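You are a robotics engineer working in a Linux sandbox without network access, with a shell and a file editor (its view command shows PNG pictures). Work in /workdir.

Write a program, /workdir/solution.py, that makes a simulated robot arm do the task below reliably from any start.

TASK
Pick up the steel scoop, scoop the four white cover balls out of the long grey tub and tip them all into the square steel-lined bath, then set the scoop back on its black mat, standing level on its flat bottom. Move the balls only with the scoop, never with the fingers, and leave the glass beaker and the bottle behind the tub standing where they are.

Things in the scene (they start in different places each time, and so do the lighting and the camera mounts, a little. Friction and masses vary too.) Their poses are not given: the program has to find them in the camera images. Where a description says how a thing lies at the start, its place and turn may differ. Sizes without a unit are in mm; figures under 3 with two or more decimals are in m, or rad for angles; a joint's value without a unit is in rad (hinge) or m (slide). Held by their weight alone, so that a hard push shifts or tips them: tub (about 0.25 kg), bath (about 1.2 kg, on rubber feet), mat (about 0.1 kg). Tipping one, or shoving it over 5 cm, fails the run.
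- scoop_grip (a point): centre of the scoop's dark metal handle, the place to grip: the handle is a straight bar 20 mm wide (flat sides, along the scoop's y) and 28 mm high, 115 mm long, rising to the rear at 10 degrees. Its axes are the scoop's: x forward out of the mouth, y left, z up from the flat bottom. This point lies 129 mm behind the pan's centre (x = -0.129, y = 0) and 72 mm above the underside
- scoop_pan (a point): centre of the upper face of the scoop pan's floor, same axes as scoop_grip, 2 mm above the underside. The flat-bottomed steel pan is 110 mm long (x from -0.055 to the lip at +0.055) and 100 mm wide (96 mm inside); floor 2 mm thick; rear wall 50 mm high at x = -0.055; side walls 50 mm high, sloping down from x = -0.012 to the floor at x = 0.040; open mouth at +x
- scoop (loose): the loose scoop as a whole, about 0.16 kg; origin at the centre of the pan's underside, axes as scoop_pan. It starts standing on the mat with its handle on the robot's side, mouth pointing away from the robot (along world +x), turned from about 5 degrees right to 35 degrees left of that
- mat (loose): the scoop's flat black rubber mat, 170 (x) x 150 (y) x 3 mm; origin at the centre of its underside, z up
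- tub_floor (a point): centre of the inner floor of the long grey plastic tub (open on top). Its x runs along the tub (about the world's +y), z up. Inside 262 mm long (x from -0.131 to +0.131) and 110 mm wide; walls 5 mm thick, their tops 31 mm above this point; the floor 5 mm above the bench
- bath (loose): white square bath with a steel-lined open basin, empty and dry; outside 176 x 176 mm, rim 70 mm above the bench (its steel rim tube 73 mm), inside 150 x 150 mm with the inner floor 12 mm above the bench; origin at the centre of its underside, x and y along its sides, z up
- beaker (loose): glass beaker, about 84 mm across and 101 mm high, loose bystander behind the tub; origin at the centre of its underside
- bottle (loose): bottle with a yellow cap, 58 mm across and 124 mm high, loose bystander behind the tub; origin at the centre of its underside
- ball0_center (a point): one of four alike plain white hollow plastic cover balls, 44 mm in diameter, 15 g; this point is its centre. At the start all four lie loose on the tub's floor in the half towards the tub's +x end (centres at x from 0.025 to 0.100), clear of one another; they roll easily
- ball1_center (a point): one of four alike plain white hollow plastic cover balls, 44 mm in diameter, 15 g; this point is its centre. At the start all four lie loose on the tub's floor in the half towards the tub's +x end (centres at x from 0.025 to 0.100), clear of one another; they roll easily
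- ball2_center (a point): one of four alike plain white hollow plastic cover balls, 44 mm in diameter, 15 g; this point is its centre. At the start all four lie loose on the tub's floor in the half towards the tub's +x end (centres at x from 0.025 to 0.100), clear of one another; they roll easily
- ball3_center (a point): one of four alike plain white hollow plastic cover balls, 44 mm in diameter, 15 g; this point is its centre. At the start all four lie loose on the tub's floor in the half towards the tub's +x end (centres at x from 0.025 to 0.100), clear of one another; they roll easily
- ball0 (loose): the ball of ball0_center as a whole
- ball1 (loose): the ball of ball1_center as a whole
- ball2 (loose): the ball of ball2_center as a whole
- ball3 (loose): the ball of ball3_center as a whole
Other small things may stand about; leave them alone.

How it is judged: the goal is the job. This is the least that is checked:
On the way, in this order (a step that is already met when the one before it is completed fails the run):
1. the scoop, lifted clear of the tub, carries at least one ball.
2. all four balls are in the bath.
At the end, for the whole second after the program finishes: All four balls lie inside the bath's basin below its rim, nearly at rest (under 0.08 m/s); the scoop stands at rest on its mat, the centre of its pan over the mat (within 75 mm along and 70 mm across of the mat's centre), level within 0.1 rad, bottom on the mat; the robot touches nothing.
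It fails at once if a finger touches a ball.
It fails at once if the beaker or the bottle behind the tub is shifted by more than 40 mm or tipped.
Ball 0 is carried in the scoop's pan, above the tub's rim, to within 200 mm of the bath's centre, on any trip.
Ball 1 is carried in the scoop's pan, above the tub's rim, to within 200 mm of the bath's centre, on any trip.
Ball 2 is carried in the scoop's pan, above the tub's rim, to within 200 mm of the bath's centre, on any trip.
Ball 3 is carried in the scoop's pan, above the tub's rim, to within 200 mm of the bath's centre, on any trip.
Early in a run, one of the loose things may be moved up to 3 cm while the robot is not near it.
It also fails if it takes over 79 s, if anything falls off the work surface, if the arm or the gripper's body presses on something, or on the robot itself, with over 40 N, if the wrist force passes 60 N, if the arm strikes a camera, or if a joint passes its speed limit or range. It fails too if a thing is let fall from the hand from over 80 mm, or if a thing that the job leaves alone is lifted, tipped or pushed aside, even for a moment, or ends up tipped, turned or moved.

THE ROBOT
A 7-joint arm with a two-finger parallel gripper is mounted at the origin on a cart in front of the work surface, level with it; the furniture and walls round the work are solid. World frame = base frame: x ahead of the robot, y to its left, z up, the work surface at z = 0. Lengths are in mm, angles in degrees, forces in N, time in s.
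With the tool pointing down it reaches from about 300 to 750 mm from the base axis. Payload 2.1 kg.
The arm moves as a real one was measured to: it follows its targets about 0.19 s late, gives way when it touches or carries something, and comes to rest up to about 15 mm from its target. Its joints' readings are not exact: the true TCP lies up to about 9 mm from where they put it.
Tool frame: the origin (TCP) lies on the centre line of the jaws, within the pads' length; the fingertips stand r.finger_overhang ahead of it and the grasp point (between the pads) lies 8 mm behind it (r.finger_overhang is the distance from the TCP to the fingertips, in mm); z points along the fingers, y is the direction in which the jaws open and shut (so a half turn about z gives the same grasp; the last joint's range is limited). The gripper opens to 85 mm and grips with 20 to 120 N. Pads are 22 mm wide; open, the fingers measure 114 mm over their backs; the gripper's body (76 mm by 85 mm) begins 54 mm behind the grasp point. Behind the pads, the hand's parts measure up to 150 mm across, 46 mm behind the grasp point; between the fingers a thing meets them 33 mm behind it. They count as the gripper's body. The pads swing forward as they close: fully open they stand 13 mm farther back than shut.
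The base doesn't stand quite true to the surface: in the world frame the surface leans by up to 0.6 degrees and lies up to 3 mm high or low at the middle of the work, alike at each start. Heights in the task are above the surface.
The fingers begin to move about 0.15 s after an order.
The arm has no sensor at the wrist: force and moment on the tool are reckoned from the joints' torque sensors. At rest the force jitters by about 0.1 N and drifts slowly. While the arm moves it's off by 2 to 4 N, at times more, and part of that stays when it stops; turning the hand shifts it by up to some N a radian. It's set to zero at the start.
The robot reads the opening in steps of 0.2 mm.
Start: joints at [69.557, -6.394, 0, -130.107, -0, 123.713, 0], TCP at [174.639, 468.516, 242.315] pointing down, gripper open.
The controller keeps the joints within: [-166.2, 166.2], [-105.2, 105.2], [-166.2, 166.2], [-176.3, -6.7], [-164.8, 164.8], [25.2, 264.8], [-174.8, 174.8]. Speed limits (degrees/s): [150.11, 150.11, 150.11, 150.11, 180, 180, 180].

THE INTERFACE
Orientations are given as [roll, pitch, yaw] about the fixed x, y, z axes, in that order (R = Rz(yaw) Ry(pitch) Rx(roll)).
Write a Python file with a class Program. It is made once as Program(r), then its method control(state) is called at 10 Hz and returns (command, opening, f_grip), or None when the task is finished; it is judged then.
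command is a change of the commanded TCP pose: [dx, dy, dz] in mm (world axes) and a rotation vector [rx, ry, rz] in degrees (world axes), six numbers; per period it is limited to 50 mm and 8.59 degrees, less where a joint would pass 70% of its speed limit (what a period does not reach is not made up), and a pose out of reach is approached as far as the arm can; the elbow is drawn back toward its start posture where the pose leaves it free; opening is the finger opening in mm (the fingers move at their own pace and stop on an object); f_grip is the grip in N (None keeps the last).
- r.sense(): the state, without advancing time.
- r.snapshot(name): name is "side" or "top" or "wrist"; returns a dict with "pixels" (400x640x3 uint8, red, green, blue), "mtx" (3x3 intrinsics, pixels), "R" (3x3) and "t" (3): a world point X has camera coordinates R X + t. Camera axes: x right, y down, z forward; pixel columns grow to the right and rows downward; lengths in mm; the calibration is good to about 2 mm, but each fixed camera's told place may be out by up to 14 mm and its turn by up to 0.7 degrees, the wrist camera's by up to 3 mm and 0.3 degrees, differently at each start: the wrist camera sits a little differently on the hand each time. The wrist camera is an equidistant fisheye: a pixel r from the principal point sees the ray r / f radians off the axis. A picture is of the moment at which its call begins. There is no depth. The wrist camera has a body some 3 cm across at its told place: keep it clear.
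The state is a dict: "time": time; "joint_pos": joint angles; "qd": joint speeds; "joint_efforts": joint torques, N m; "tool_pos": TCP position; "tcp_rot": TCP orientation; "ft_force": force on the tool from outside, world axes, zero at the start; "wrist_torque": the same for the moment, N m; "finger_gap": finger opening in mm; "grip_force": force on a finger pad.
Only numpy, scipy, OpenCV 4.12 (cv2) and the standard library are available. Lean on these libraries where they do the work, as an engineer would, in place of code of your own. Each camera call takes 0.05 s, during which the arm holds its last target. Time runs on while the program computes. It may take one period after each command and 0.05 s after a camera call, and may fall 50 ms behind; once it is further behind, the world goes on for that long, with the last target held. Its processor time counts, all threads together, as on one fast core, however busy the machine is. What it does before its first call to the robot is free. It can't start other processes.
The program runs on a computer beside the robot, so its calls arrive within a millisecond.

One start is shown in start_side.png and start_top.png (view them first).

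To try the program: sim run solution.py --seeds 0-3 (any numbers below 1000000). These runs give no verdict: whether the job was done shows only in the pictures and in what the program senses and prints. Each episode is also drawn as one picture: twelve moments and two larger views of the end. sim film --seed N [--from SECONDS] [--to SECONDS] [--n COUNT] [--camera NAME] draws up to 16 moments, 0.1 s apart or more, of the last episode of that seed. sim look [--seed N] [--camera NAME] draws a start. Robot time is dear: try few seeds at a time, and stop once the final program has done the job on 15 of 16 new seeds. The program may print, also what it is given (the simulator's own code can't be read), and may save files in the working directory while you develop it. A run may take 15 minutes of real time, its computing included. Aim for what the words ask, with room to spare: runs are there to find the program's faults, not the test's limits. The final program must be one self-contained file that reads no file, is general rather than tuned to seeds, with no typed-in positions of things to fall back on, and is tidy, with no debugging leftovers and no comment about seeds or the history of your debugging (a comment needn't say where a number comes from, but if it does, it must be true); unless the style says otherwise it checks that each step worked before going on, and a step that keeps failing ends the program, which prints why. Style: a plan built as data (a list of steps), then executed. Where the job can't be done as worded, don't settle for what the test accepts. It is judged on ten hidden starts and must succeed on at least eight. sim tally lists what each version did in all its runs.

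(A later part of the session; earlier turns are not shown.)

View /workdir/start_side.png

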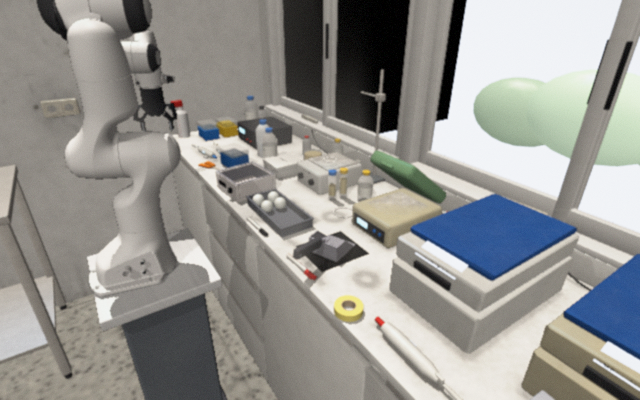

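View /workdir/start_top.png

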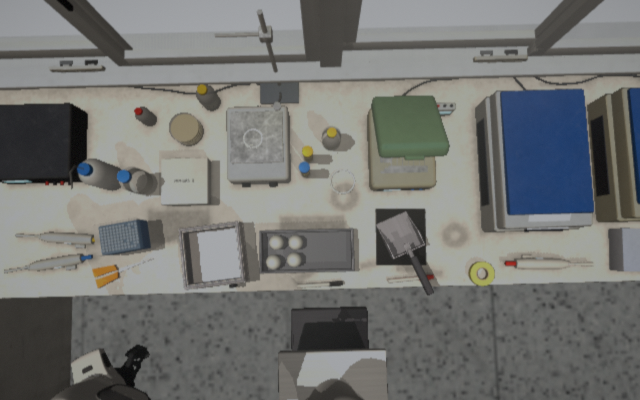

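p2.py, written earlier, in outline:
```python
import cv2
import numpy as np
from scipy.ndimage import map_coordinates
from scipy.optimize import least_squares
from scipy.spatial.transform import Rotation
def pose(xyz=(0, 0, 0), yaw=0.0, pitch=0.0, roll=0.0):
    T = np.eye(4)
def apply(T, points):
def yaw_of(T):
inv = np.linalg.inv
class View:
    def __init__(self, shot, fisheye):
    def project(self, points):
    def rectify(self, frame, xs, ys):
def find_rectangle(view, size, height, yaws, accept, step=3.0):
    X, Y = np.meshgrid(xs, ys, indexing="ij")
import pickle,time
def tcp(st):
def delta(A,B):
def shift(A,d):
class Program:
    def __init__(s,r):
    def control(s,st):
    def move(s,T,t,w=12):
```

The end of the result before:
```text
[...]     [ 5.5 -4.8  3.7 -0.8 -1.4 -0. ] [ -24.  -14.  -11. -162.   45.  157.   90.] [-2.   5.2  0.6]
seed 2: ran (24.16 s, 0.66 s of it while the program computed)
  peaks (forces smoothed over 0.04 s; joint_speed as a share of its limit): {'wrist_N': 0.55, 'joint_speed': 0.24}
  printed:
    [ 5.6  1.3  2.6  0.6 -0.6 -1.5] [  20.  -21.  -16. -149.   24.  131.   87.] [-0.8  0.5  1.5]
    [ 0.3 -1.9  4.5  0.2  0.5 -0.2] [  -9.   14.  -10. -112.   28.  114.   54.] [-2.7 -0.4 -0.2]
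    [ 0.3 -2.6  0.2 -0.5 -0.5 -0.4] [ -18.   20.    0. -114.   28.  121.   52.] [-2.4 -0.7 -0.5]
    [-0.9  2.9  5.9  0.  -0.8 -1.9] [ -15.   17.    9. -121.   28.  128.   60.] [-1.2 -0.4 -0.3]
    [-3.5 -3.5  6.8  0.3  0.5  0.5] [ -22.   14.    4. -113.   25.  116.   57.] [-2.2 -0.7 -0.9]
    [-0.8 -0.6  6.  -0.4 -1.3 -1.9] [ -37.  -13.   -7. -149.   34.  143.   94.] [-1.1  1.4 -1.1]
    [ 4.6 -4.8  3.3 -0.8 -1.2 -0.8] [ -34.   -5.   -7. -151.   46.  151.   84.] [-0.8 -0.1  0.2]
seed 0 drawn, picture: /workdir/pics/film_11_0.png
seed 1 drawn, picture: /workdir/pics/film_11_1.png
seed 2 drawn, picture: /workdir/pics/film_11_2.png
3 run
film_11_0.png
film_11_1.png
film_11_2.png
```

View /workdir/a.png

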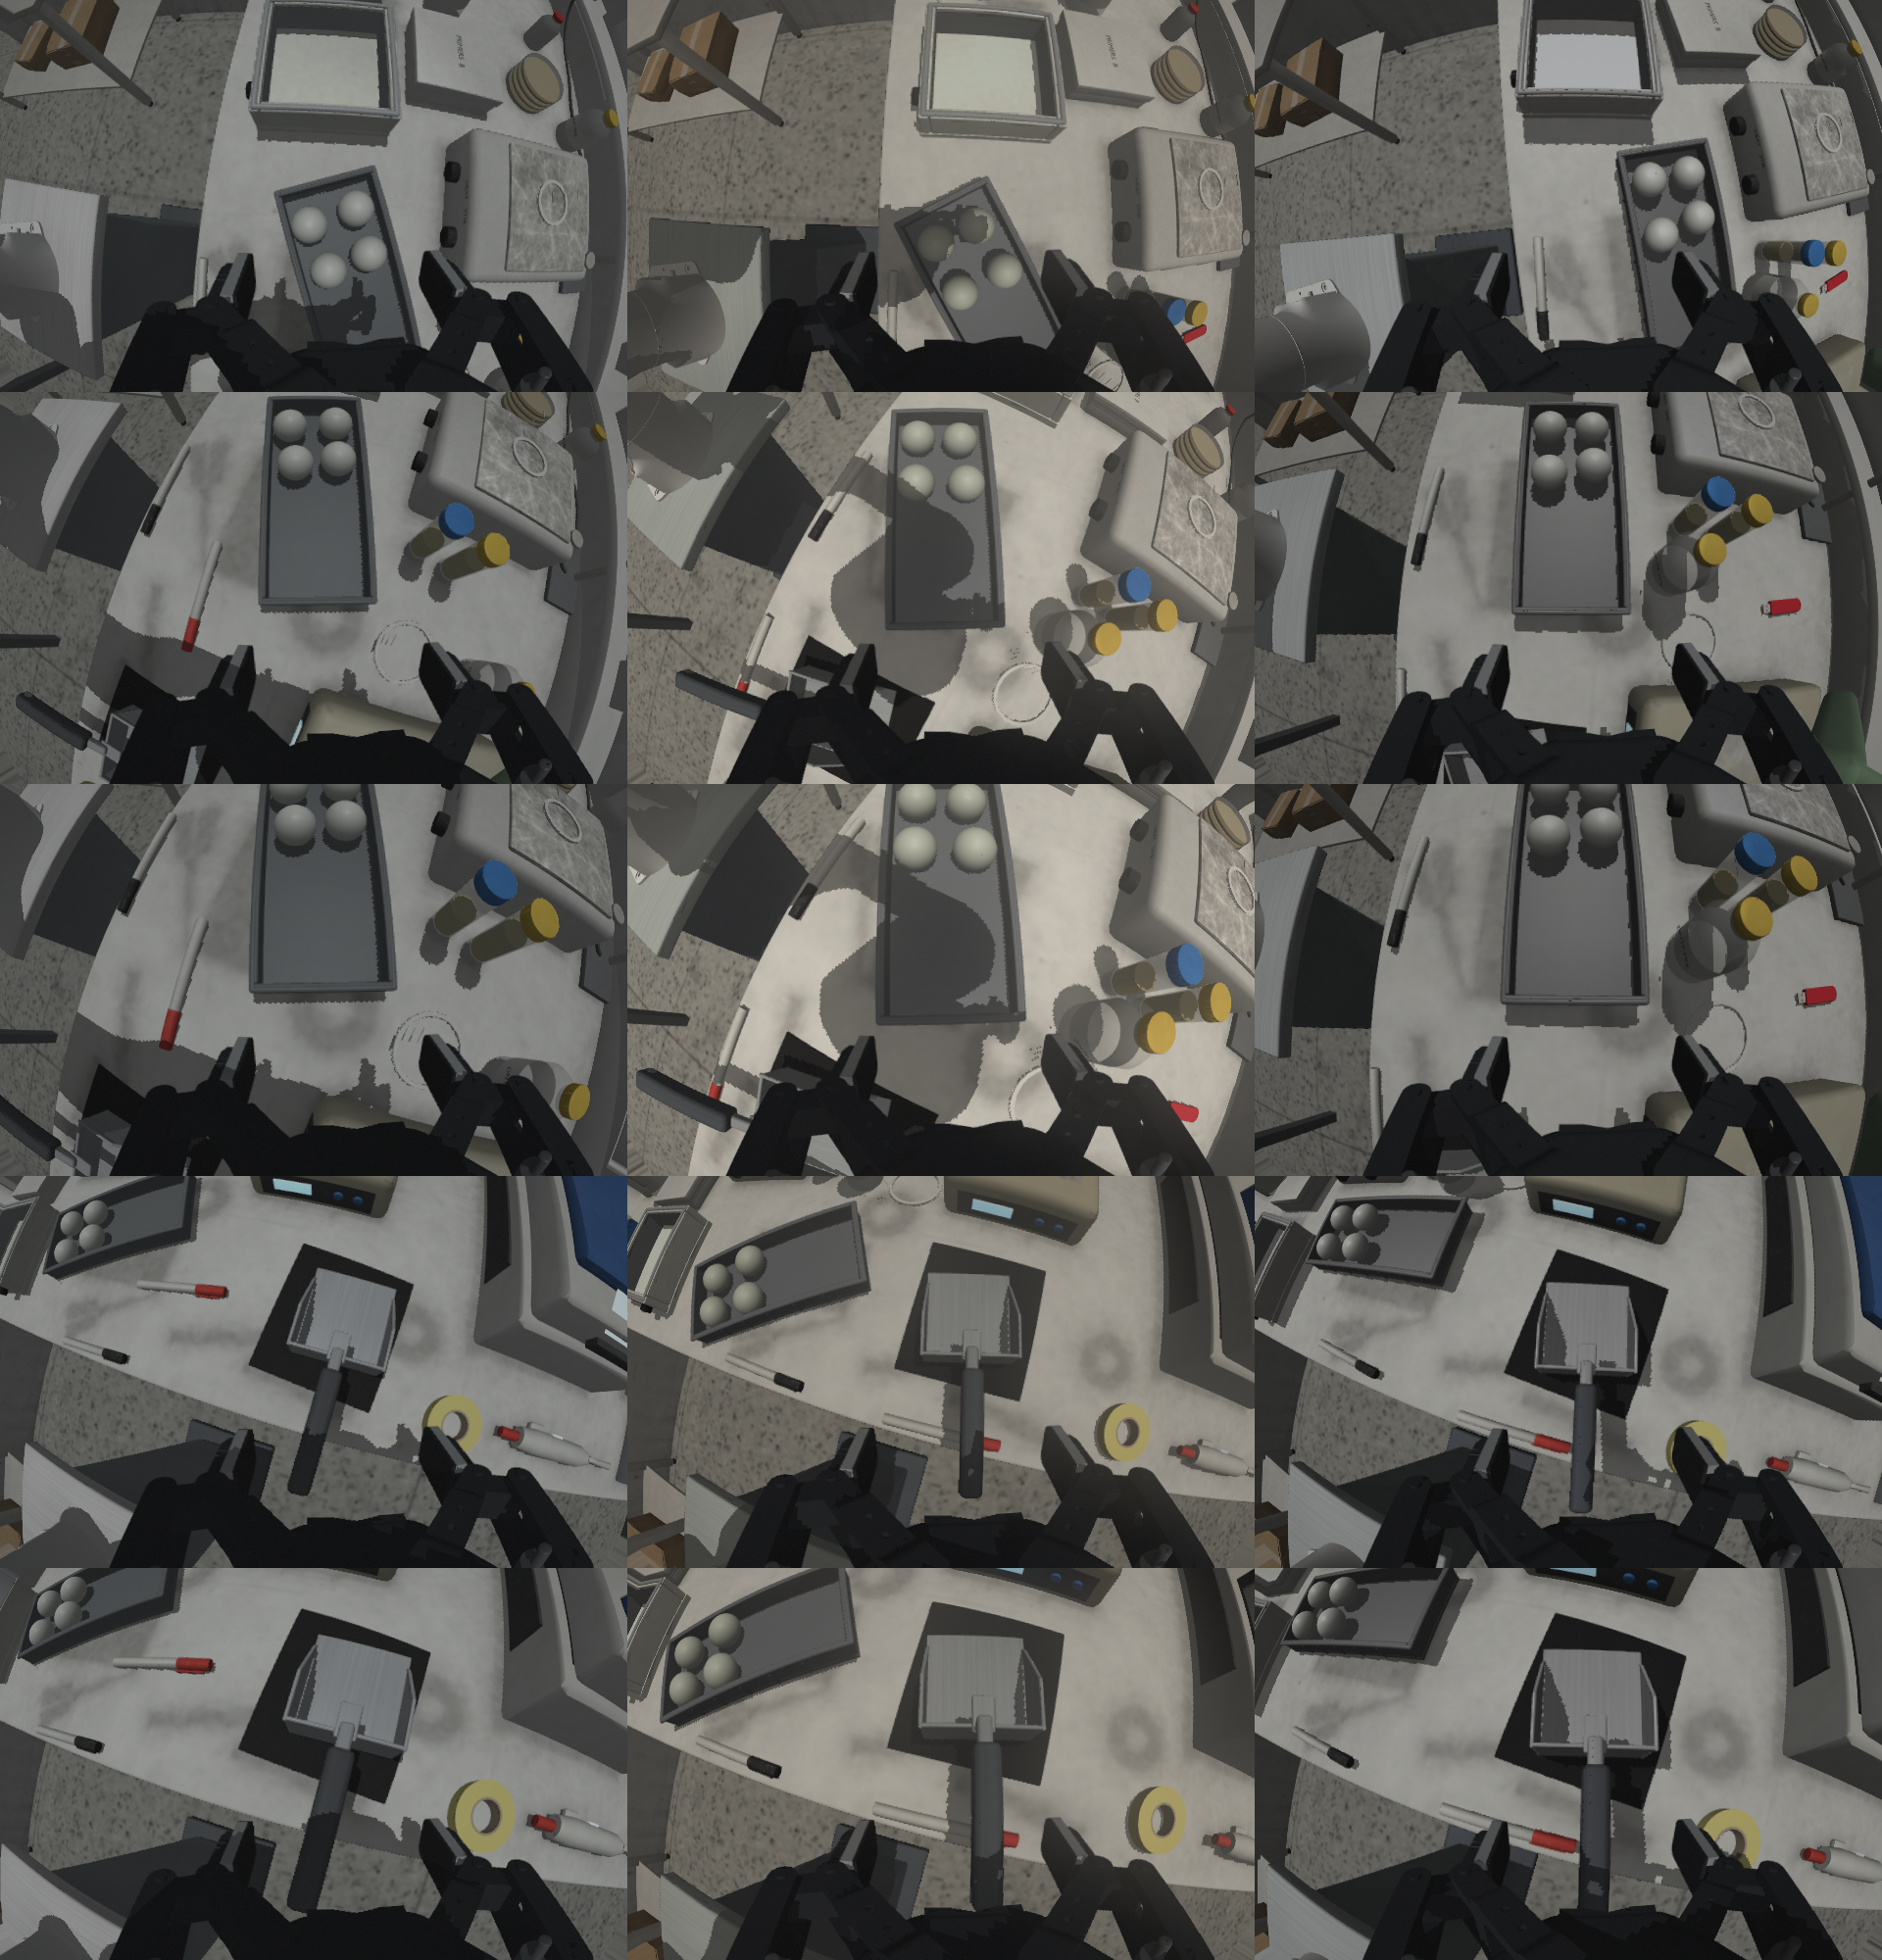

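```bash
cd /workdir; cat > v3.py <<'E'
from p2 import *
import glob
np.set_printoptions(precision=1,suppress=True,linewidth=200)
fs=sorted(glob.glob('d/sur_*'))
log,sh=pickle.load(open(fs[0],'rb'))
for i in range(70,150):
    st,T=log[i]; print('%.2f'%st['time'],T[:3,3],delta(log[i-3][1],tcp(st)),st['ft_force'],st['qd'])
rows=[]
for f in fs:
    log,sh=pickle.load(open(f,'rb'))
    rows.append(np.vstack([cv2.resize(sh[i][0]['pixels'][a:a+200,220:430,::-1],None,fx=3,fy=3,interpolation=cv2.INTER_CUBIC) for i,a in ((1,0),(3,30),(7,30))]))
cv2.imwrite('a.png',cv2.convertScaleAbs(np.hstack(rows),alpha=1.4))
E
python3 v3.py
```

View /workdir/a.png

View /workdir/pics/film_11_1.png

```text
7.63 [609.5 -90.3 197.7] [-0.3  1.8 -3.8 -0.2 -0.7 -0.3] [ 1.5 -6.8 -2.9] [-4.9 -0.1  5.6  0.  -2.3  0.1  0.1]
7.73 [609.5 -90.3 197.7] [-0.5  1.7 -3.8 -0.2 -0.7 -0.2] [ 1.8 -6.5 -3. ] [-4.6 -0.1  5.5  0.1 -2.2 -0.2 -0. ]
7.83 [609.5 -90.3 197.7] [-0.6  1.7 -3.8 -0.1 -0.7 -0.1] [ 1.8 -6.6 -2.8] [-4.2  0.1  5.1  0.  -2.1 -0.1  0.1]
7.93 [609.5 -90.3 197.7] [-0.8  1.7 -3.7 -0.1 -0.7  0. ] [ 2.2 -6.6 -2.9] [-4.  -0.2  5.   0.  -2.  -0.1  0.6]
8.03 [609.5 -90.3 196. ] [-0.9  1.8 -3.7 -0.1 -0.7  0.1] [ 2.  -6.7 -2.7] [-3.7 -0.   4.6  0.1 -2.1 -0.2  1.1]
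8.18 [609.5 -90.3 191.1] [-1.1  1.8 -3.6 -0.  -0.7  0.1] [ 2.1 -6.7 -2.5] [-2.6  0.1  3.3 -0.1 -1.2  0.2  0.6]
8.28 [609.5 -90.3 183.3] [-1.2  1.8 -3.7 -0.  -0.6  0.1] [ 1.7 -6.8 -2.2] [-2.9  0.2  3.5  0.1 -1.7  0.2  0.6]
8.38 [609.5 -90.3 173.6] [-1.6  1.9 -2.8  0.  -0.6  0.2] [ 1.1 -7.  -1.5] [-3.2  1.7  3.6  0.  -1.4 -0.1  0. ]
8.48 [609.5 -90.3 162.7] [-2.4  2.1 -0.9  0.2 -0.3  0.3] [ 1.8 -7.7 -1.2] [-3.2  4.2  3.7 -0.  -1.4 -0.2  0. ]
8.58 [609.5 -90.3 151.9] [-2.8  2.1  0.8  0.3  0.1  0.3] [ 0.8 -7.4 -1.9] [-3.2  7.   3.7 -0.4 -1.   5.4 -0.3]
8.68 [609.5 -90.3 142.2] [-2.2  1.8  1.3  0.2  0.2  0.1] [ 0.6 -7.5 -1.9] [-2.8  8.7  4.2 -2.3 -1.   9.9 -0.1]
8.78 [609.5 -90.3 134.4] [-1.8  1.8  0.7  0.2  0.4 -0.1] [ 1.1 -7.7 -1.2] [-2.6  9.2  3.9 -3.6 -0.8 11.5 -0.1]
8.88 [609.5 -90.3 129.5] [-1.7  1.9 -0.3  0.2  0.6 -0.3] [ 0.7 -6.8 -2.4] [-2.1  8.6  3.8 -3.4 -0.5 11.3  0.1]
8.98 [609.5 -90.3 127.7] [-1.7  2.2 -1.   0.1  0.8 -0.4] [ 0.5 -7.9 -1.7] [-2.3  7.6  3.5 -2.4 -0.8  9.1 -0. ]
9.08 [609.5 -90.3 127.7] [-1.7  2.4 -1.2  0.1  0.9 -0.6] [-0.2 -8.  -2.1] [-2.2  5.4  3.2 -1.5 -0.9  6.3  0.3]
9.18 [609.5 -90.3 127.7] [-1.6  2.5 -0.9  0.1  1.  -0.6] [ 0.9 -7.3 -1.5] [-2.3  2.8  3.1 -0.4 -0.9  3.   0.2]
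9.28 [609.5 -90.3 127.7] [-1.5  2.5 -0.8  0.1  0.9 -0.6] [ 0.6 -7.4 -0.9] [-2.4  0.2  2.9  0.1 -1.3  0.8  0. ]
9.38 [609.5 -90.3 127.7] [-1.3  2.3 -0.7  0.2  0.9 -0.5] [ 1.1 -7.1 -1.4] [-2.5 -0.1  2.7 -0.  -1.2  0.4  0. ]
9.48 [609.5 -90.3 127.7] [-1.2  2.2 -0.6  0.2  0.8 -0.5] [ 1.  -7.4 -1.6] [-2.3 -0.   2.8 -0.1 -1.3  0.1 -0.2]
9.58 [609.5 -90.3 127.7] [-1.2  2.1 -0.5  0.2  0.8 -0.4] [ 0.6 -7.5 -1.5] [-2.2 -0.2  2.4  0.1 -1.3  0.1 -0.1]
9.68 [609.5 -90.3 127.7] [-1.2  2.1 -0.4  0.2  0.8 -0.3] [ 0.6 -7.9 -1.5] [-2.2 -0.   2.4 -0.1 -1.1  0.4 -0. ]
9.78 [609.5 -90.3 127.7] [-1.1  2.  -0.3  0.2  0.7 -0.3] [ 0.6 -8.2 -1.6] [-2.   0.   2.3 -0.1 -1.3  0.4  0.1]
9.88 [609.5 -90.3 127.7] [-1.1  2.  -0.2  0.3  0.7 -0.2] [ 0.7 -8.1 -1.5] [-1.8 -0.2  2.1  0.  -1.1  0.2  0.1]
9.98 [609.5 -90.3 127.7] [-1.1  2.  -0.2  0.3  0.7 -0.2] [ 0.7 -8.4 -1.2] [-1.8 -0.   2.1 -0.2 -1.   0.2  0.1]
10.08 [609.5 -90.3 127.7] [-1.1  1.9 -0.1  0.3  0.6 -0.1] [ 0.5 -7.9 -1.3] [-1.6  0.1  1.9 -0.1 -1.   0.3  0. ]
10.18 [609.5 -90.3 127.7] [-1.1  1.9  0.   0.3  0.6 -0.1] [ 0.9 -7.9 -1.3] [-1.6  0.1  1.7  0.  -1.   0.2  0. ]
10.28 [609.4 -90.  127.7] [-1.1  1.8  0.1  0.3  0.6 -0. ] [ 1.  -8.2 -1.4] [-1.6 -0.   2.  -0.1 -1.   0.1  0. ]
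10.43 [609.1 -89.1 127.7] [-1.1  1.8  0.2  0.3  0.6  0. ] [ 0.9 -8.  -1.4] [-1.  -0.   1.3  0.  -0.5  0.   0.1]
10.53 [608.5 -87.5 127.7] [-1.   1.8  0.3  0.4  0.5  0.1] [ 0.7 -7.8 -1.5] [-1.2  0.2  1.5 -0.1 -0.5  0.2 -0. ]
10.63 [607.7 -85.4 127.7] [-0.8  1.9  0.3  0.4  0.5  0.1] [ 1.  -8.1 -1.3] [-1.  -0.1  1.9 -0.2 -0.4  0.5  0.1]
10.73 [606.6 -82.8 127.7] [-0.4  1.8  0.1  0.4  0.5  0.2] [ 0.8 -7.9 -1.2] [-0.8 -0.   1.8 -1.1 -0.3  1.3 -0.1]
10.83 [605.4 -79.6 127.7] [ 0.2  1.7 -0.5  0.5  0.4  0.3] [ 0.7 -7.8 -1. ] [-0.4  0.   1.9 -1.6 -0.   1.8 -0.1]
10.93 [604.  -75.9 127.7] [ 0.9  1.7 -1.5  0.5  0.4  0.4] [ 0.5 -7.6 -2.6] [-0.1  0.   2.2 -2.   0.1  2.4  0.2]
11.03 [602.4 -71.8 127.7] [ 1.7  1.7 -2.8  0.6  0.4  0.5] [ 1.  -7.8 -2.7] [ 0.   0.   2.8 -2.6 -0.1  2.8  1.1]
11.13 [600.7 -67.2 127.7] [ 2.7  1.6 -4.3  0.7  0.5  0.5] [ 0.2 -8.4 -2.4] [ 0.  -0.3  3.  -3.5  0.   3.1  1.6]
11.23 [598.8 -62.3 127.7] [ 3.5  1.4 -5.5  0.7  0.5  0.5] [ 0.4 -8.2 -2.9] [-0.1 -1.9  3.3 -4.9  0.1  3.6  2.1]
11.33 [596.8 -57.1 127.7] [ 4.   1.1 -6.1  0.8  0.5  0.5] [ 0.2 -8.3 -3.2] [ 0.1 -3.3  3.4 -6.4  0.2  3.7  2.4]
11.43 [594.7 -51.6 127.7] [ 4.2  0.8 -6.1  0.8  0.5  0.6] [ 1.3 -7.7 -3.1] [-0.1 -4.6  3.6 -7.4  0.   4.   2.6]
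11.53 [592.5 -45.9 127.7] [ 4.2  0.4 -5.8  0.8  0.5  0.6] [ 1.2 -7.4 -1.9] [-0.1 -5.   3.8 -8.3 -0.1  4.2  2.7]
11.63 [590.3 -40.1 127.7] [ 4.1 -0.1 -5.5  0.8  0.6  0.6] [ 0.6 -7.9 -1.9] [-0.2 -5.5  4.1 -8.9  0.1  4.4  2.7]
11.73 [588.  -34.3 127.7] [ 3.9 -0.7 -5.3  0.8  0.6  0.6] [ 1.9 -8.5 -2.3] [ 1.  -5.5  3.5 -9.2 -0.1  4.7  2.7]
11.83 [585.8 -28.4 127.7] [ 3.7 -1.2 -5.3  0.7  0.6  0.7] [ 1.5 -8.  -3.1] [ 1.9 -5.4  2.7 -9.4 -0.1  5.1  3.2]
11.93 [583.5 -22.6 127.7] [ 3.5 -1.5 -5.4  0.6  0.7  0.8] [ 2.3 -7.5 -2.3] [ 2.6 -5.3  2.8 -9.2 -0.   5.1  3.5]
12.03 [581.4 -17.  127.7] [ 3.3 -1.6 -5.6  0.5  0.7  0.9] [ 1.2 -8.3 -3.2] [ 2.7 -5.2  2.6 -9.1  0.   5.   3.4]
12.13 [579.3 -11.5 127.7] [ 3.2 -1.8 -5.7  0.3  0.7  0.9] [ 1.1 -7.8 -2.3] [ 2.9 -5.3  2.2 -8.7  0.   4.9  3.4]
12.23 [577.3  -6.3 127.7] [ 3.  -2.1 -5.9  0.2  0.8  1. ] [ 0.9 -7.6 -2. ] [ 2.9 -5.   2.1 -8.7  0.1  4.6  3.3]
12.33 [575.4  -1.4 127.7] [ 2.7 -2.6 -6.   0.   0.8  1.1] [ 0.7 -7.1 -1.5] [ 2.7 -4.9  1.9 -8.2  0.2  4.4  3.1]
12.43 [573.6   3.2 127.7] [ 2.5 -2.9 -6.  -0.1  0.9  1.2] [ 1.4 -7.6 -2.9] [ 2.7 -4.7  1.8 -7.7  1.1  4.3  2.9]
12.53 [572.    7.4 127.7] [ 2.4 -3.  -6.  -0.1  0.9  1.2] [ 1.7 -7.3 -2.6] [ 2.7 -4.3  1.6 -7.2  1.4  4.2  2.5]
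12.63 [570.6  11.  127.7] [ 2.3 -3.1 -6.  -0.1  0.9  1.2] [ 0.7 -7.7 -2.4] [ 2.6 -4.1  1.2 -6.7  1.8  3.8  2.4]
12.73 [569.4  14.2 127.7] [ 2.2 -3.2 -5.9 -0.1  0.9  1.2] [ 0.9 -7.6 -2.2] [ 2.5 -3.7  1.  -6.1  1.6  3.3  1.9]
12.83 [568.4  16.9 127.7] [ 2.1 -3.3 -5.9 -0.1  0.9  1.2] [ 2.  -7.9 -2. ] [ 2.5 -3.1  1.  -5.5  1.5  3.   1.8]
12.93 [567.6  19.  127.7] [ 2.  -3.5 -5.9 -0.1  0.9  1.2] [ 1.2 -8.5 -2. ] [ 2.2 -2.9  0.7 -4.9  1.3  2.7  1.5]
13.03 [567.   20.5 127.7] [ 1.9 -3.6 -5.8 -0.1  0.9  1.2] [ 1.6 -8.2 -2.2] [ 2.1 -2.7  0.3 -4.1  1.1  2.5  1.3]
13.13 [566.6  21.4 127.7] [ 1.7 -3.8 -5.8 -0.2  0.9  1.2] [ 1.2 -7.9 -2. ] [ 2.  -2.1  0.2 -3.4  1.   1.8  1. ]
13.23 [566.5  21.7 127.7] [ 1.6 -4.  -5.8 -0.2  0.9  1.2] [ 1.2 -8.1 -2.3] [ 1.4 -1.4  0.  -2.4  0.7  1.2  0.7]
13.33 [566.5  21.7 127.7] [ 1.5 -4.2 -5.7 -0.2  0.9  1.2] [-0.1 -8.6 -2.3] [ 1.1 -1.1  0.1 -1.9  0.6  1.   0.4]
13.43 [566.5  21.7 127.7] [ 1.4 -4.2 -5.7 -0.2  0.9  1.2] [-0.3 -7.9 -2.2] [ 0.6 -0.9 -0.1 -1.   0.4  0.3  0.1]
13.53 [566.5  21.7 127.7] [ 1.2 -4.2 -5.7 -0.2  0.9  1.2] [-0.3 -7.5 -2.2] [ 0.1 -0.3 -0.1 -0.3  0.3  0.3 -0.2]
13.63 [566.5  21.7 127.7] [ 1.1 -4.1 -5.6 -0.2  0.9  1.2] [-0.1 -8.1 -2.3] [-0.  -0.1 -0.  -0.2  0.1 -0.1  0.1]
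13.73 [566.5  21.7 127.7] [ 1.1 -4.1 -5.6 -0.1  0.9  1.1] [ 0.2 -8.  -2.3] [ 0.1 -0.1  0.1  0.1 -0.2 -0.1  0.1]
13.83 [566.5  21.7 127.7] [ 1.1 -4.  -5.6 -0.1  0.9  1.1] [ 0.1 -8.  -2.3] [ 0.1  0.  -0.1 -0.   0.1  0.1  0. ]
13.93 [566.5  21.7 127.7] [ 1.1 -3.9 -5.6 -0.1  0.9  1.1] [-0.1 -7.9 -2.2] [ 0.1 -0.1 -0.1 -0.   0.4 -0.   0. ]
14.03 [566.5  21.7 127.7] [ 1.2 -3.8 -5.6 -0.1  0.9  1.1] [-0.1 -7.5 -2.2] [0.2 0.1 0.1 0.1 0.1 0.1 0.1]
14.13 [566.5  21.7 127.7] [ 1.2 -3.7 -5.6 -0.1  0.9  1.1] [-0.1 -7.6 -2.2] [0.1 0.  0.1 0.1 0.3 0.  0.1]
14.23 [566.5  21.7 127.7] [ 1.2 -3.5 -5.6 -0.1  0.9  1.1] [-0.3 -7.7 -2. ] [ 0.  -0.1  0.1  0.1  0.3  0.1  0. ]
14.33 [566.5  21.7 127.7] [ 1.2 -3.4 -5.6 -0.1  0.9  1.1] [-0.2 -7.7 -2.2] [ 0.2 -0.1  0.1  0.1  0.2  0.1 -0.1]
14.43 [566.5  21.7 127.7] [ 1.2 -3.3 -5.5 -0.1  0.9  1.1] [-0.1 -8.  -2.2] [ 0.1 -0.1 -0.   0.1  0.1 -0.   0.1]
14.53 [566.8  21.  128.2] [ 1.2 -3.1 -5.5 -0.1  0.9  1.1] [-0.1 -8.  -2. ] [ 0.1 -0.1 -0.1  0.1 -0.   0.1  0. ]
14.68 [567.6  19.  129.5] [ 1.2 -3.  -5.5 -0.1  0.9  1.1] [-0.1 -7.9 -2.4] [ 0.1  0.   0.1 -0.  -0.1  0.   0. ]
14.78 [568.9  15.6 131.6] [ 1.3 -3.  -5.5 -0.1  0.9  1.1] [ 0.  -7.9 -2.4] [ 0.1 -0.1 -0.1 -0.1 -0.  -0.2 -0.1]
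14.88 [570.6  11.  134.4] [ 1.1 -2.5 -5.6 -0.1  0.8  1.1] [ 0.4 -8.  -2.5] [-0.  -0.5 -0.7 -0.3  0.1  0.1  0. ]
14.98 [572.8   5.3 138. ] [ 0.6 -1.6 -6.2 -0.1  0.8  1. ] [ 0.1 -7.  -2.9] [ 0.1 -1.3 -1.9 -0.2  0.1 -0.1  0.3]
15.08 [575.4  -1.4 142.2] [-0.1 -1.1 -7.  -0.3  0.6  0.8] [ 0.  -7.  -2.3] [-0.2 -1.7 -3.2  0.5  0.   0.2 -0.1]
15.18 [578.3  -8.8 146.9] [ 0.1 -0.7 -7.7 -0.5  0.3  0.4] [ 0.3 -6.8 -2.3] [ 0.1 -0.9 -3.9  3.2  0.  -0.1  0.2]
15.28 [581.4 -17.  151.9] [ 1.6 -0.3 -8.3 -0.7 -0.1  0. ] [ 0.9 -7.3 -2.8] [-1.2  0.1 -3.7  6.1 -0.1 -2.4  0.2]
15.38 [584.7 -25.5 157.3] [ 2.2  0.6 -8.2 -0.7 -0.3 -0.4] [-0.4 -7.7 -3.3] [-2.7 -0.1 -3.3  8.5  0.  -8.2 -0.1]
15.48 [588.  -34.3 162.7] [ 2.2  1.4 -7.2 -0.6 -0.3 -0.7] [-0.6 -6.9 -2.3] [ -4.1   0.   -3.4  10.3  -0.1 -10.9  -1.4]
15.58 [591.4 -43.  168.2] [ 2.   1.9 -5.6 -0.5 -0.4 -1. ] [ 1.7 -7.  -3. ] [ -4.8   0.1  -3.5  11.5  -0.2 -12.3  -2.8]
15.68 [594.7 -51.6 173.6] [ 1.3  2.  -3.9 -0.4 -0.5 -1.1] [ 1.5 -6.2 -2.5] [ -5.3   0.1  -3.3  11.7  -2.2 -13.1  -2.6]
```

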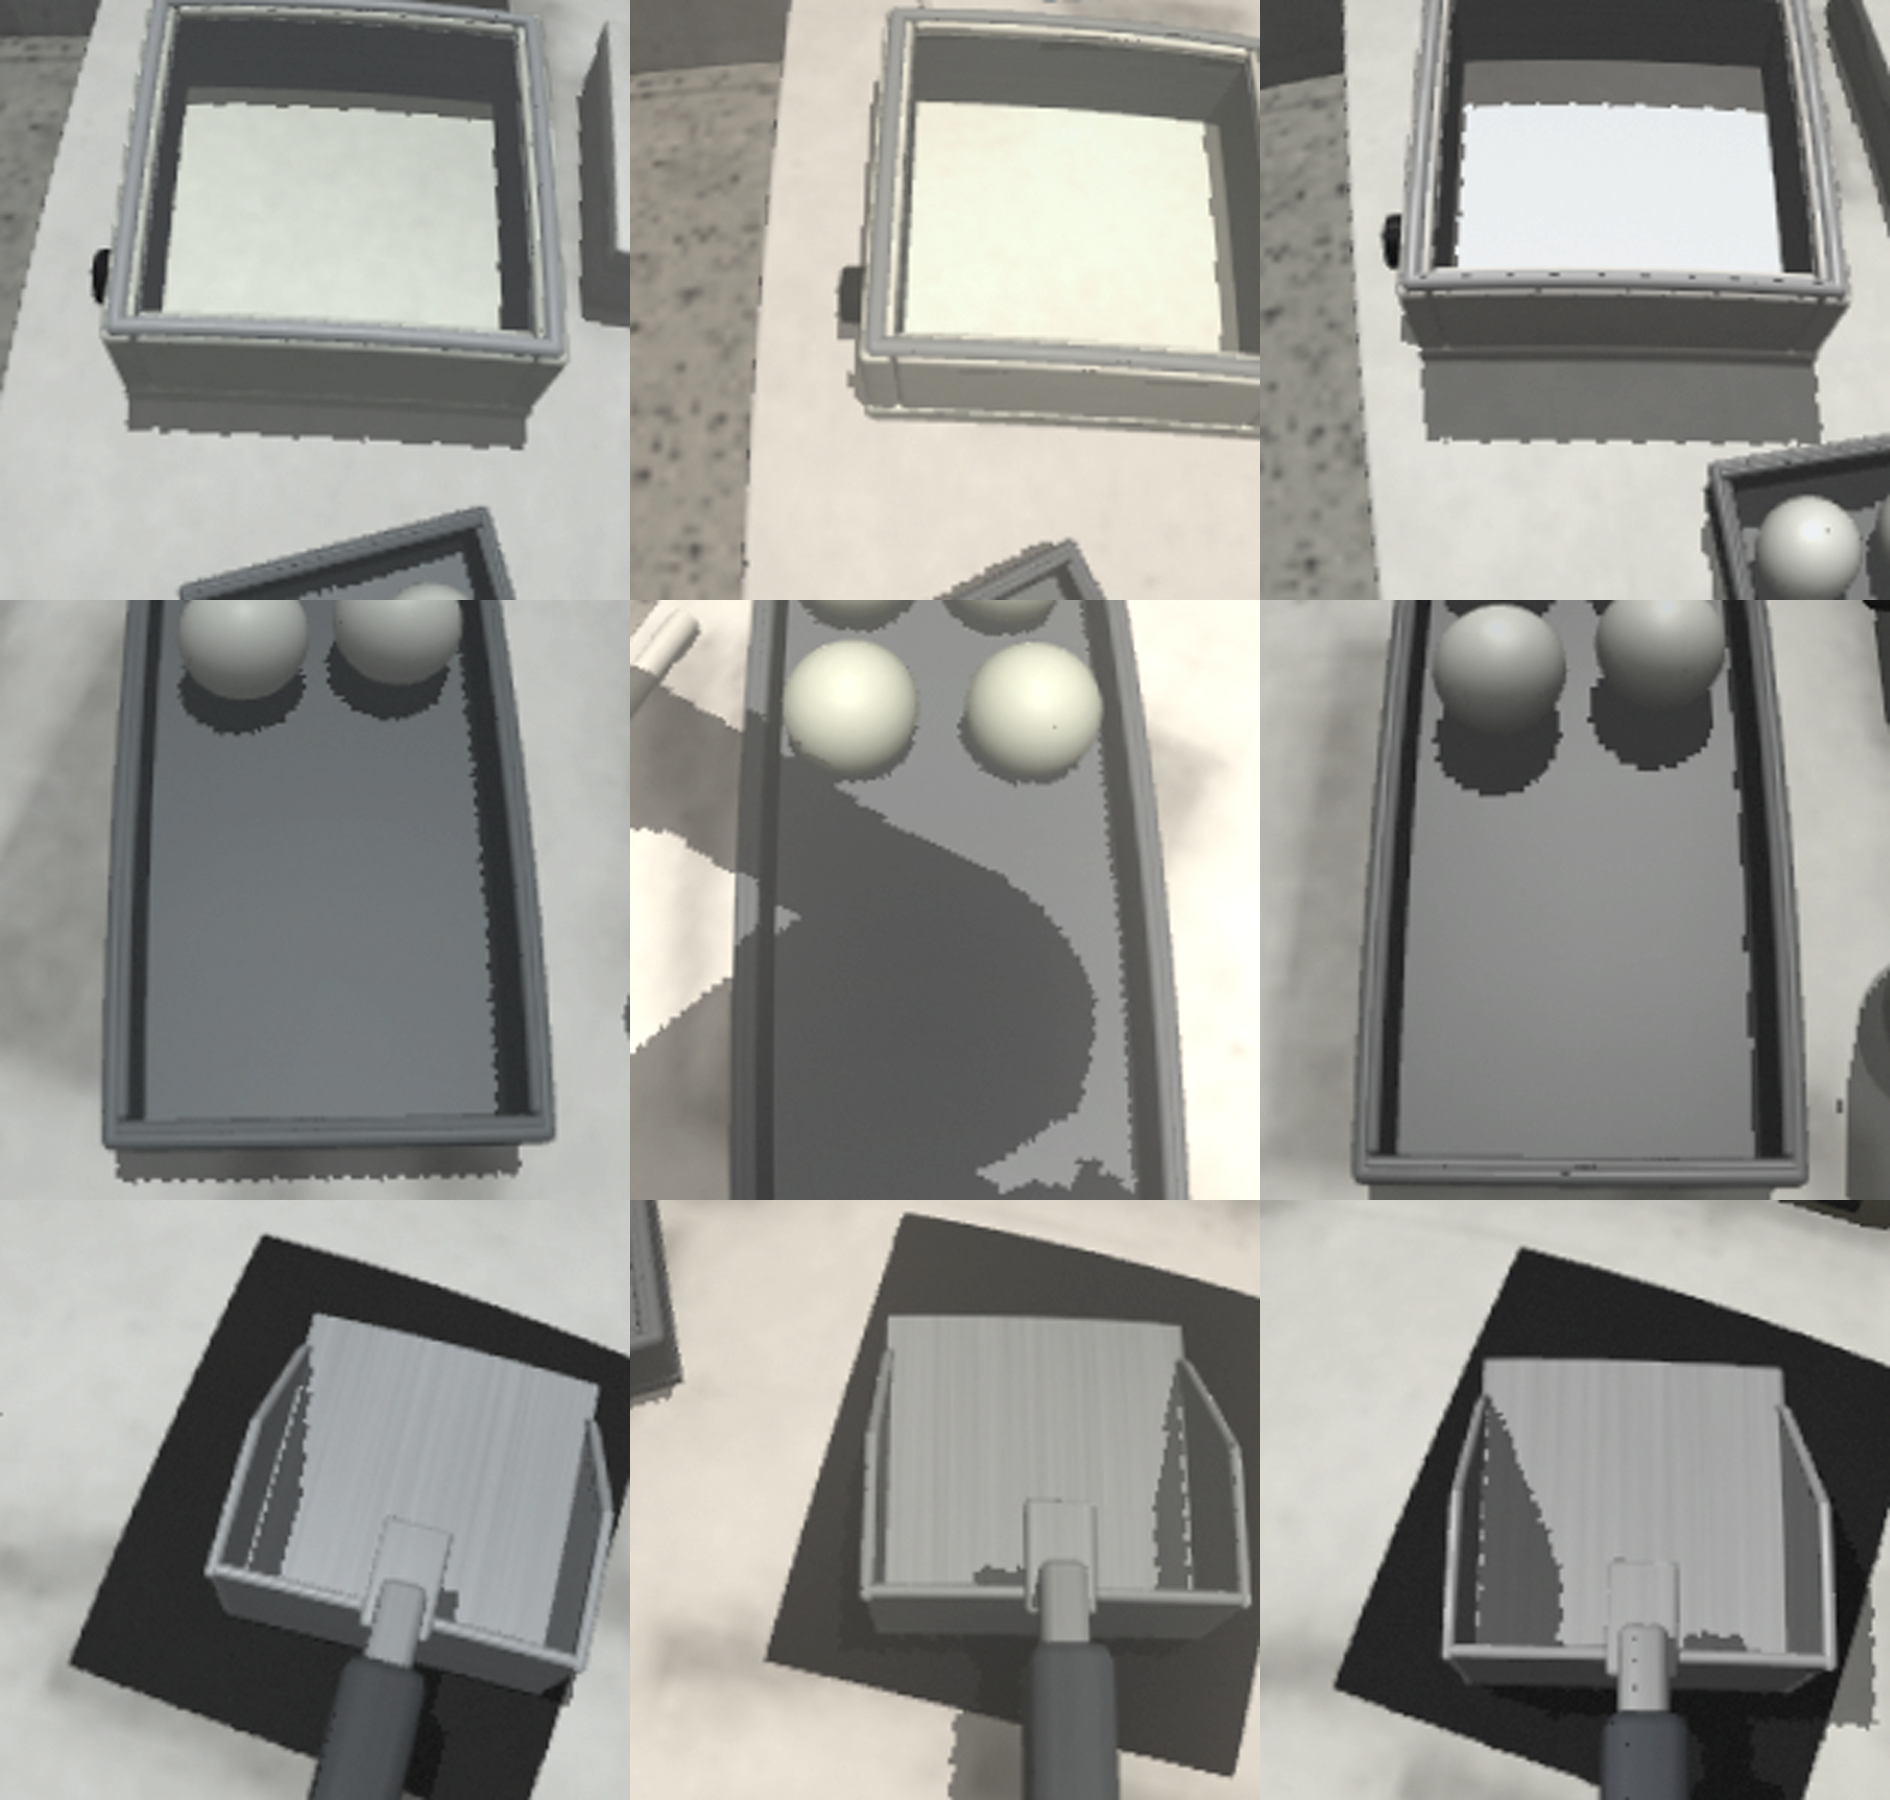

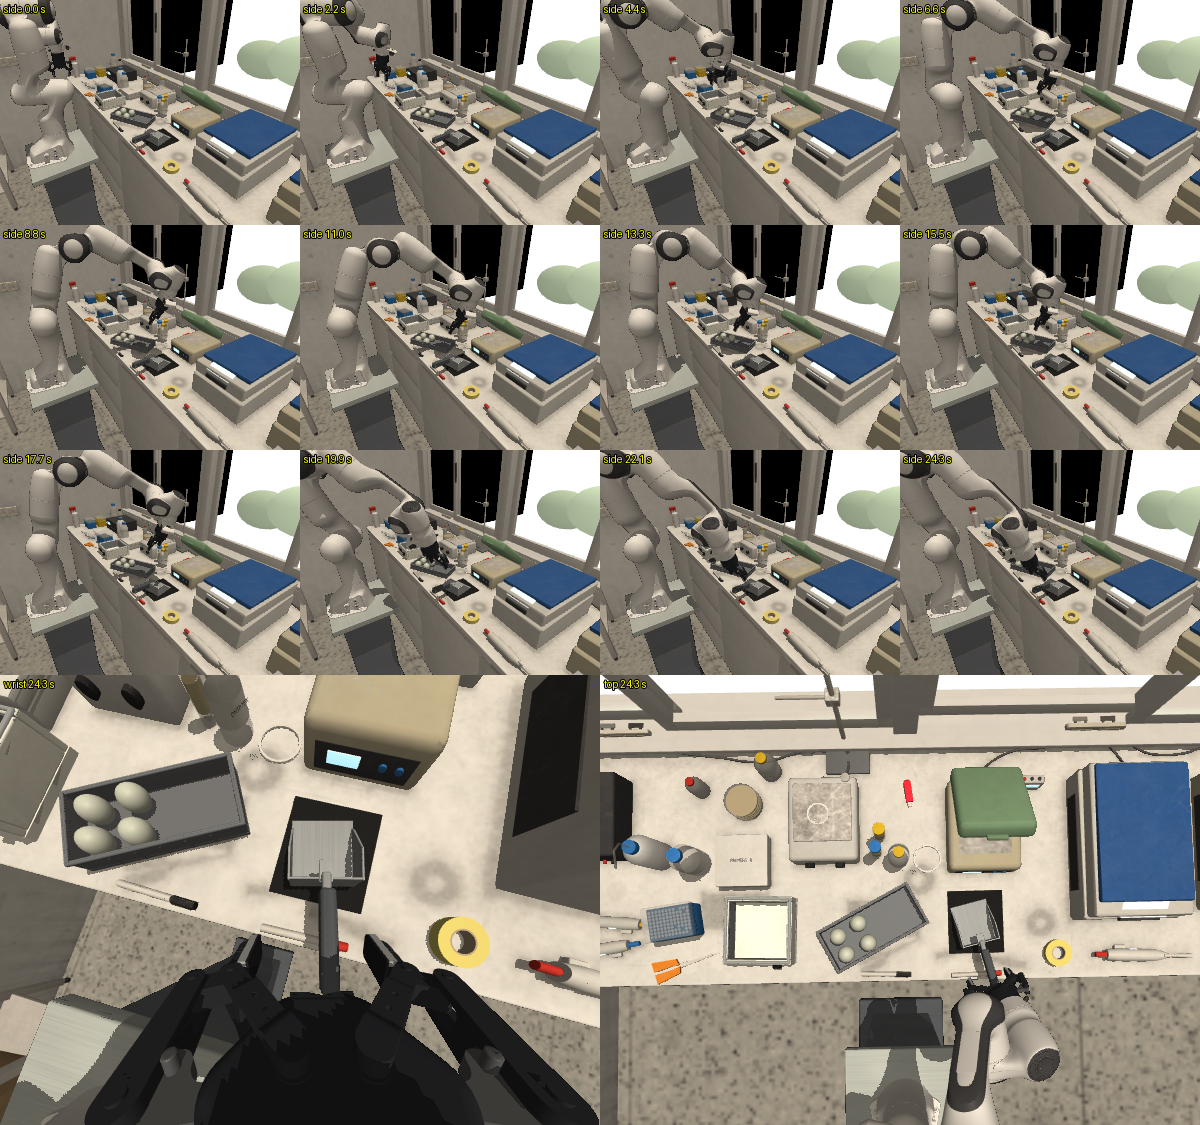

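```bash
cd /workdir; cat > id.py <<'E'
from p2 import *
import glob
np.set_printoptions(precision=3,suppress=True,linewidth=200)
DH=[(0,333,0),(0,0,-90),(0,316,90),(82.5,0,90),(-82.5,384,-90),(0,0,90),(88,0,90)]
def fk(q):
    T=np.eye(4);F=[]
    for (a,d,al),x in zip(DH,q):
        T=T@pose((a,0,0),roll=al)@pose((0,0,d),x);F.append(T)
    return F
def jac(q,p):
    return np.array([np.r_[np.cross(T[:3,2],p-T[:3,3])*np.pi/180,T[:3,2]] for T in fk(q)]).T
if __name__=='__main__':
  for f in sorted(glob.glob('d/sur_*')):
    log,sh=pickle.load(open(f,'rb'))
    print((inv(fk(log[100][0]['joint_pos'])[-1])@tcp(log[100][0]))[:3].ravel())
    A=[];b=[];W=np.array([1,1,1,4,4,4])[:,None]
    for i in range(3,len(log)):
        st=log[i][0];qd=st['qd']
        if np.sum(np.abs(qd)<0.5)>0 or abs(st['time']-log[i-2][0]['time']-.2)>.01:continue
        J=jac(st['joint_pos'],st['tool_pos'])*W
        A.append(np.hstack([J*np.sign(qd),J*qd,W*np.eye(6)[:,2:3]]));b.append(delta(tcp(st),log[i-1][1])*W[:,0])
    A=np.vstack(A);b=np.hstack(b);x=np.linalg.lstsq(A,b,rcond=None)[0]
    print(len(b)/6,x[:7],x[7:14],x[14:],(A@x-b).reshape(-1,6).std(0))
E
python3 id.py
```

```text
[  1.   -0.   -0.   -0.    0.    1.   -0.   -0.    0.    0.    1.  269.4]
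42.0 [-0.012  0.88   0.141  0.715  0.567  0.738  0.559] [0.167 0.236 0.183 0.248 0.246 0.221 0.187] [4.724] [3.891 1.229 2.505 1.598 1.535 2.043]
[  1.   -0.   -0.   -0.    0.    1.   -0.   -0.    0.    0.    1.  269.4]
37.0 [ 0.493  0.215 -0.009 -0.192  0.243  0.479  0.986] [0.132 0.258 0.171 0.268 0.251 0.233 0.182] [4.083] [3.587 1.453 3.156 1.535 2.372 1.86 ]
[  1.   -0.   -0.   -0.    0.    1.   -0.   -0.    0.    0.    1.  269.4]
45.0 [ 0.183 -0.178 -0.141 -0.079  1.264  0.575  0.326] [0.158 0.294 0.228 0.284 0.208 0.244 0.208] [4.855] [2.783 2.21  1.944 2.114 1.015 2.14 ]
```

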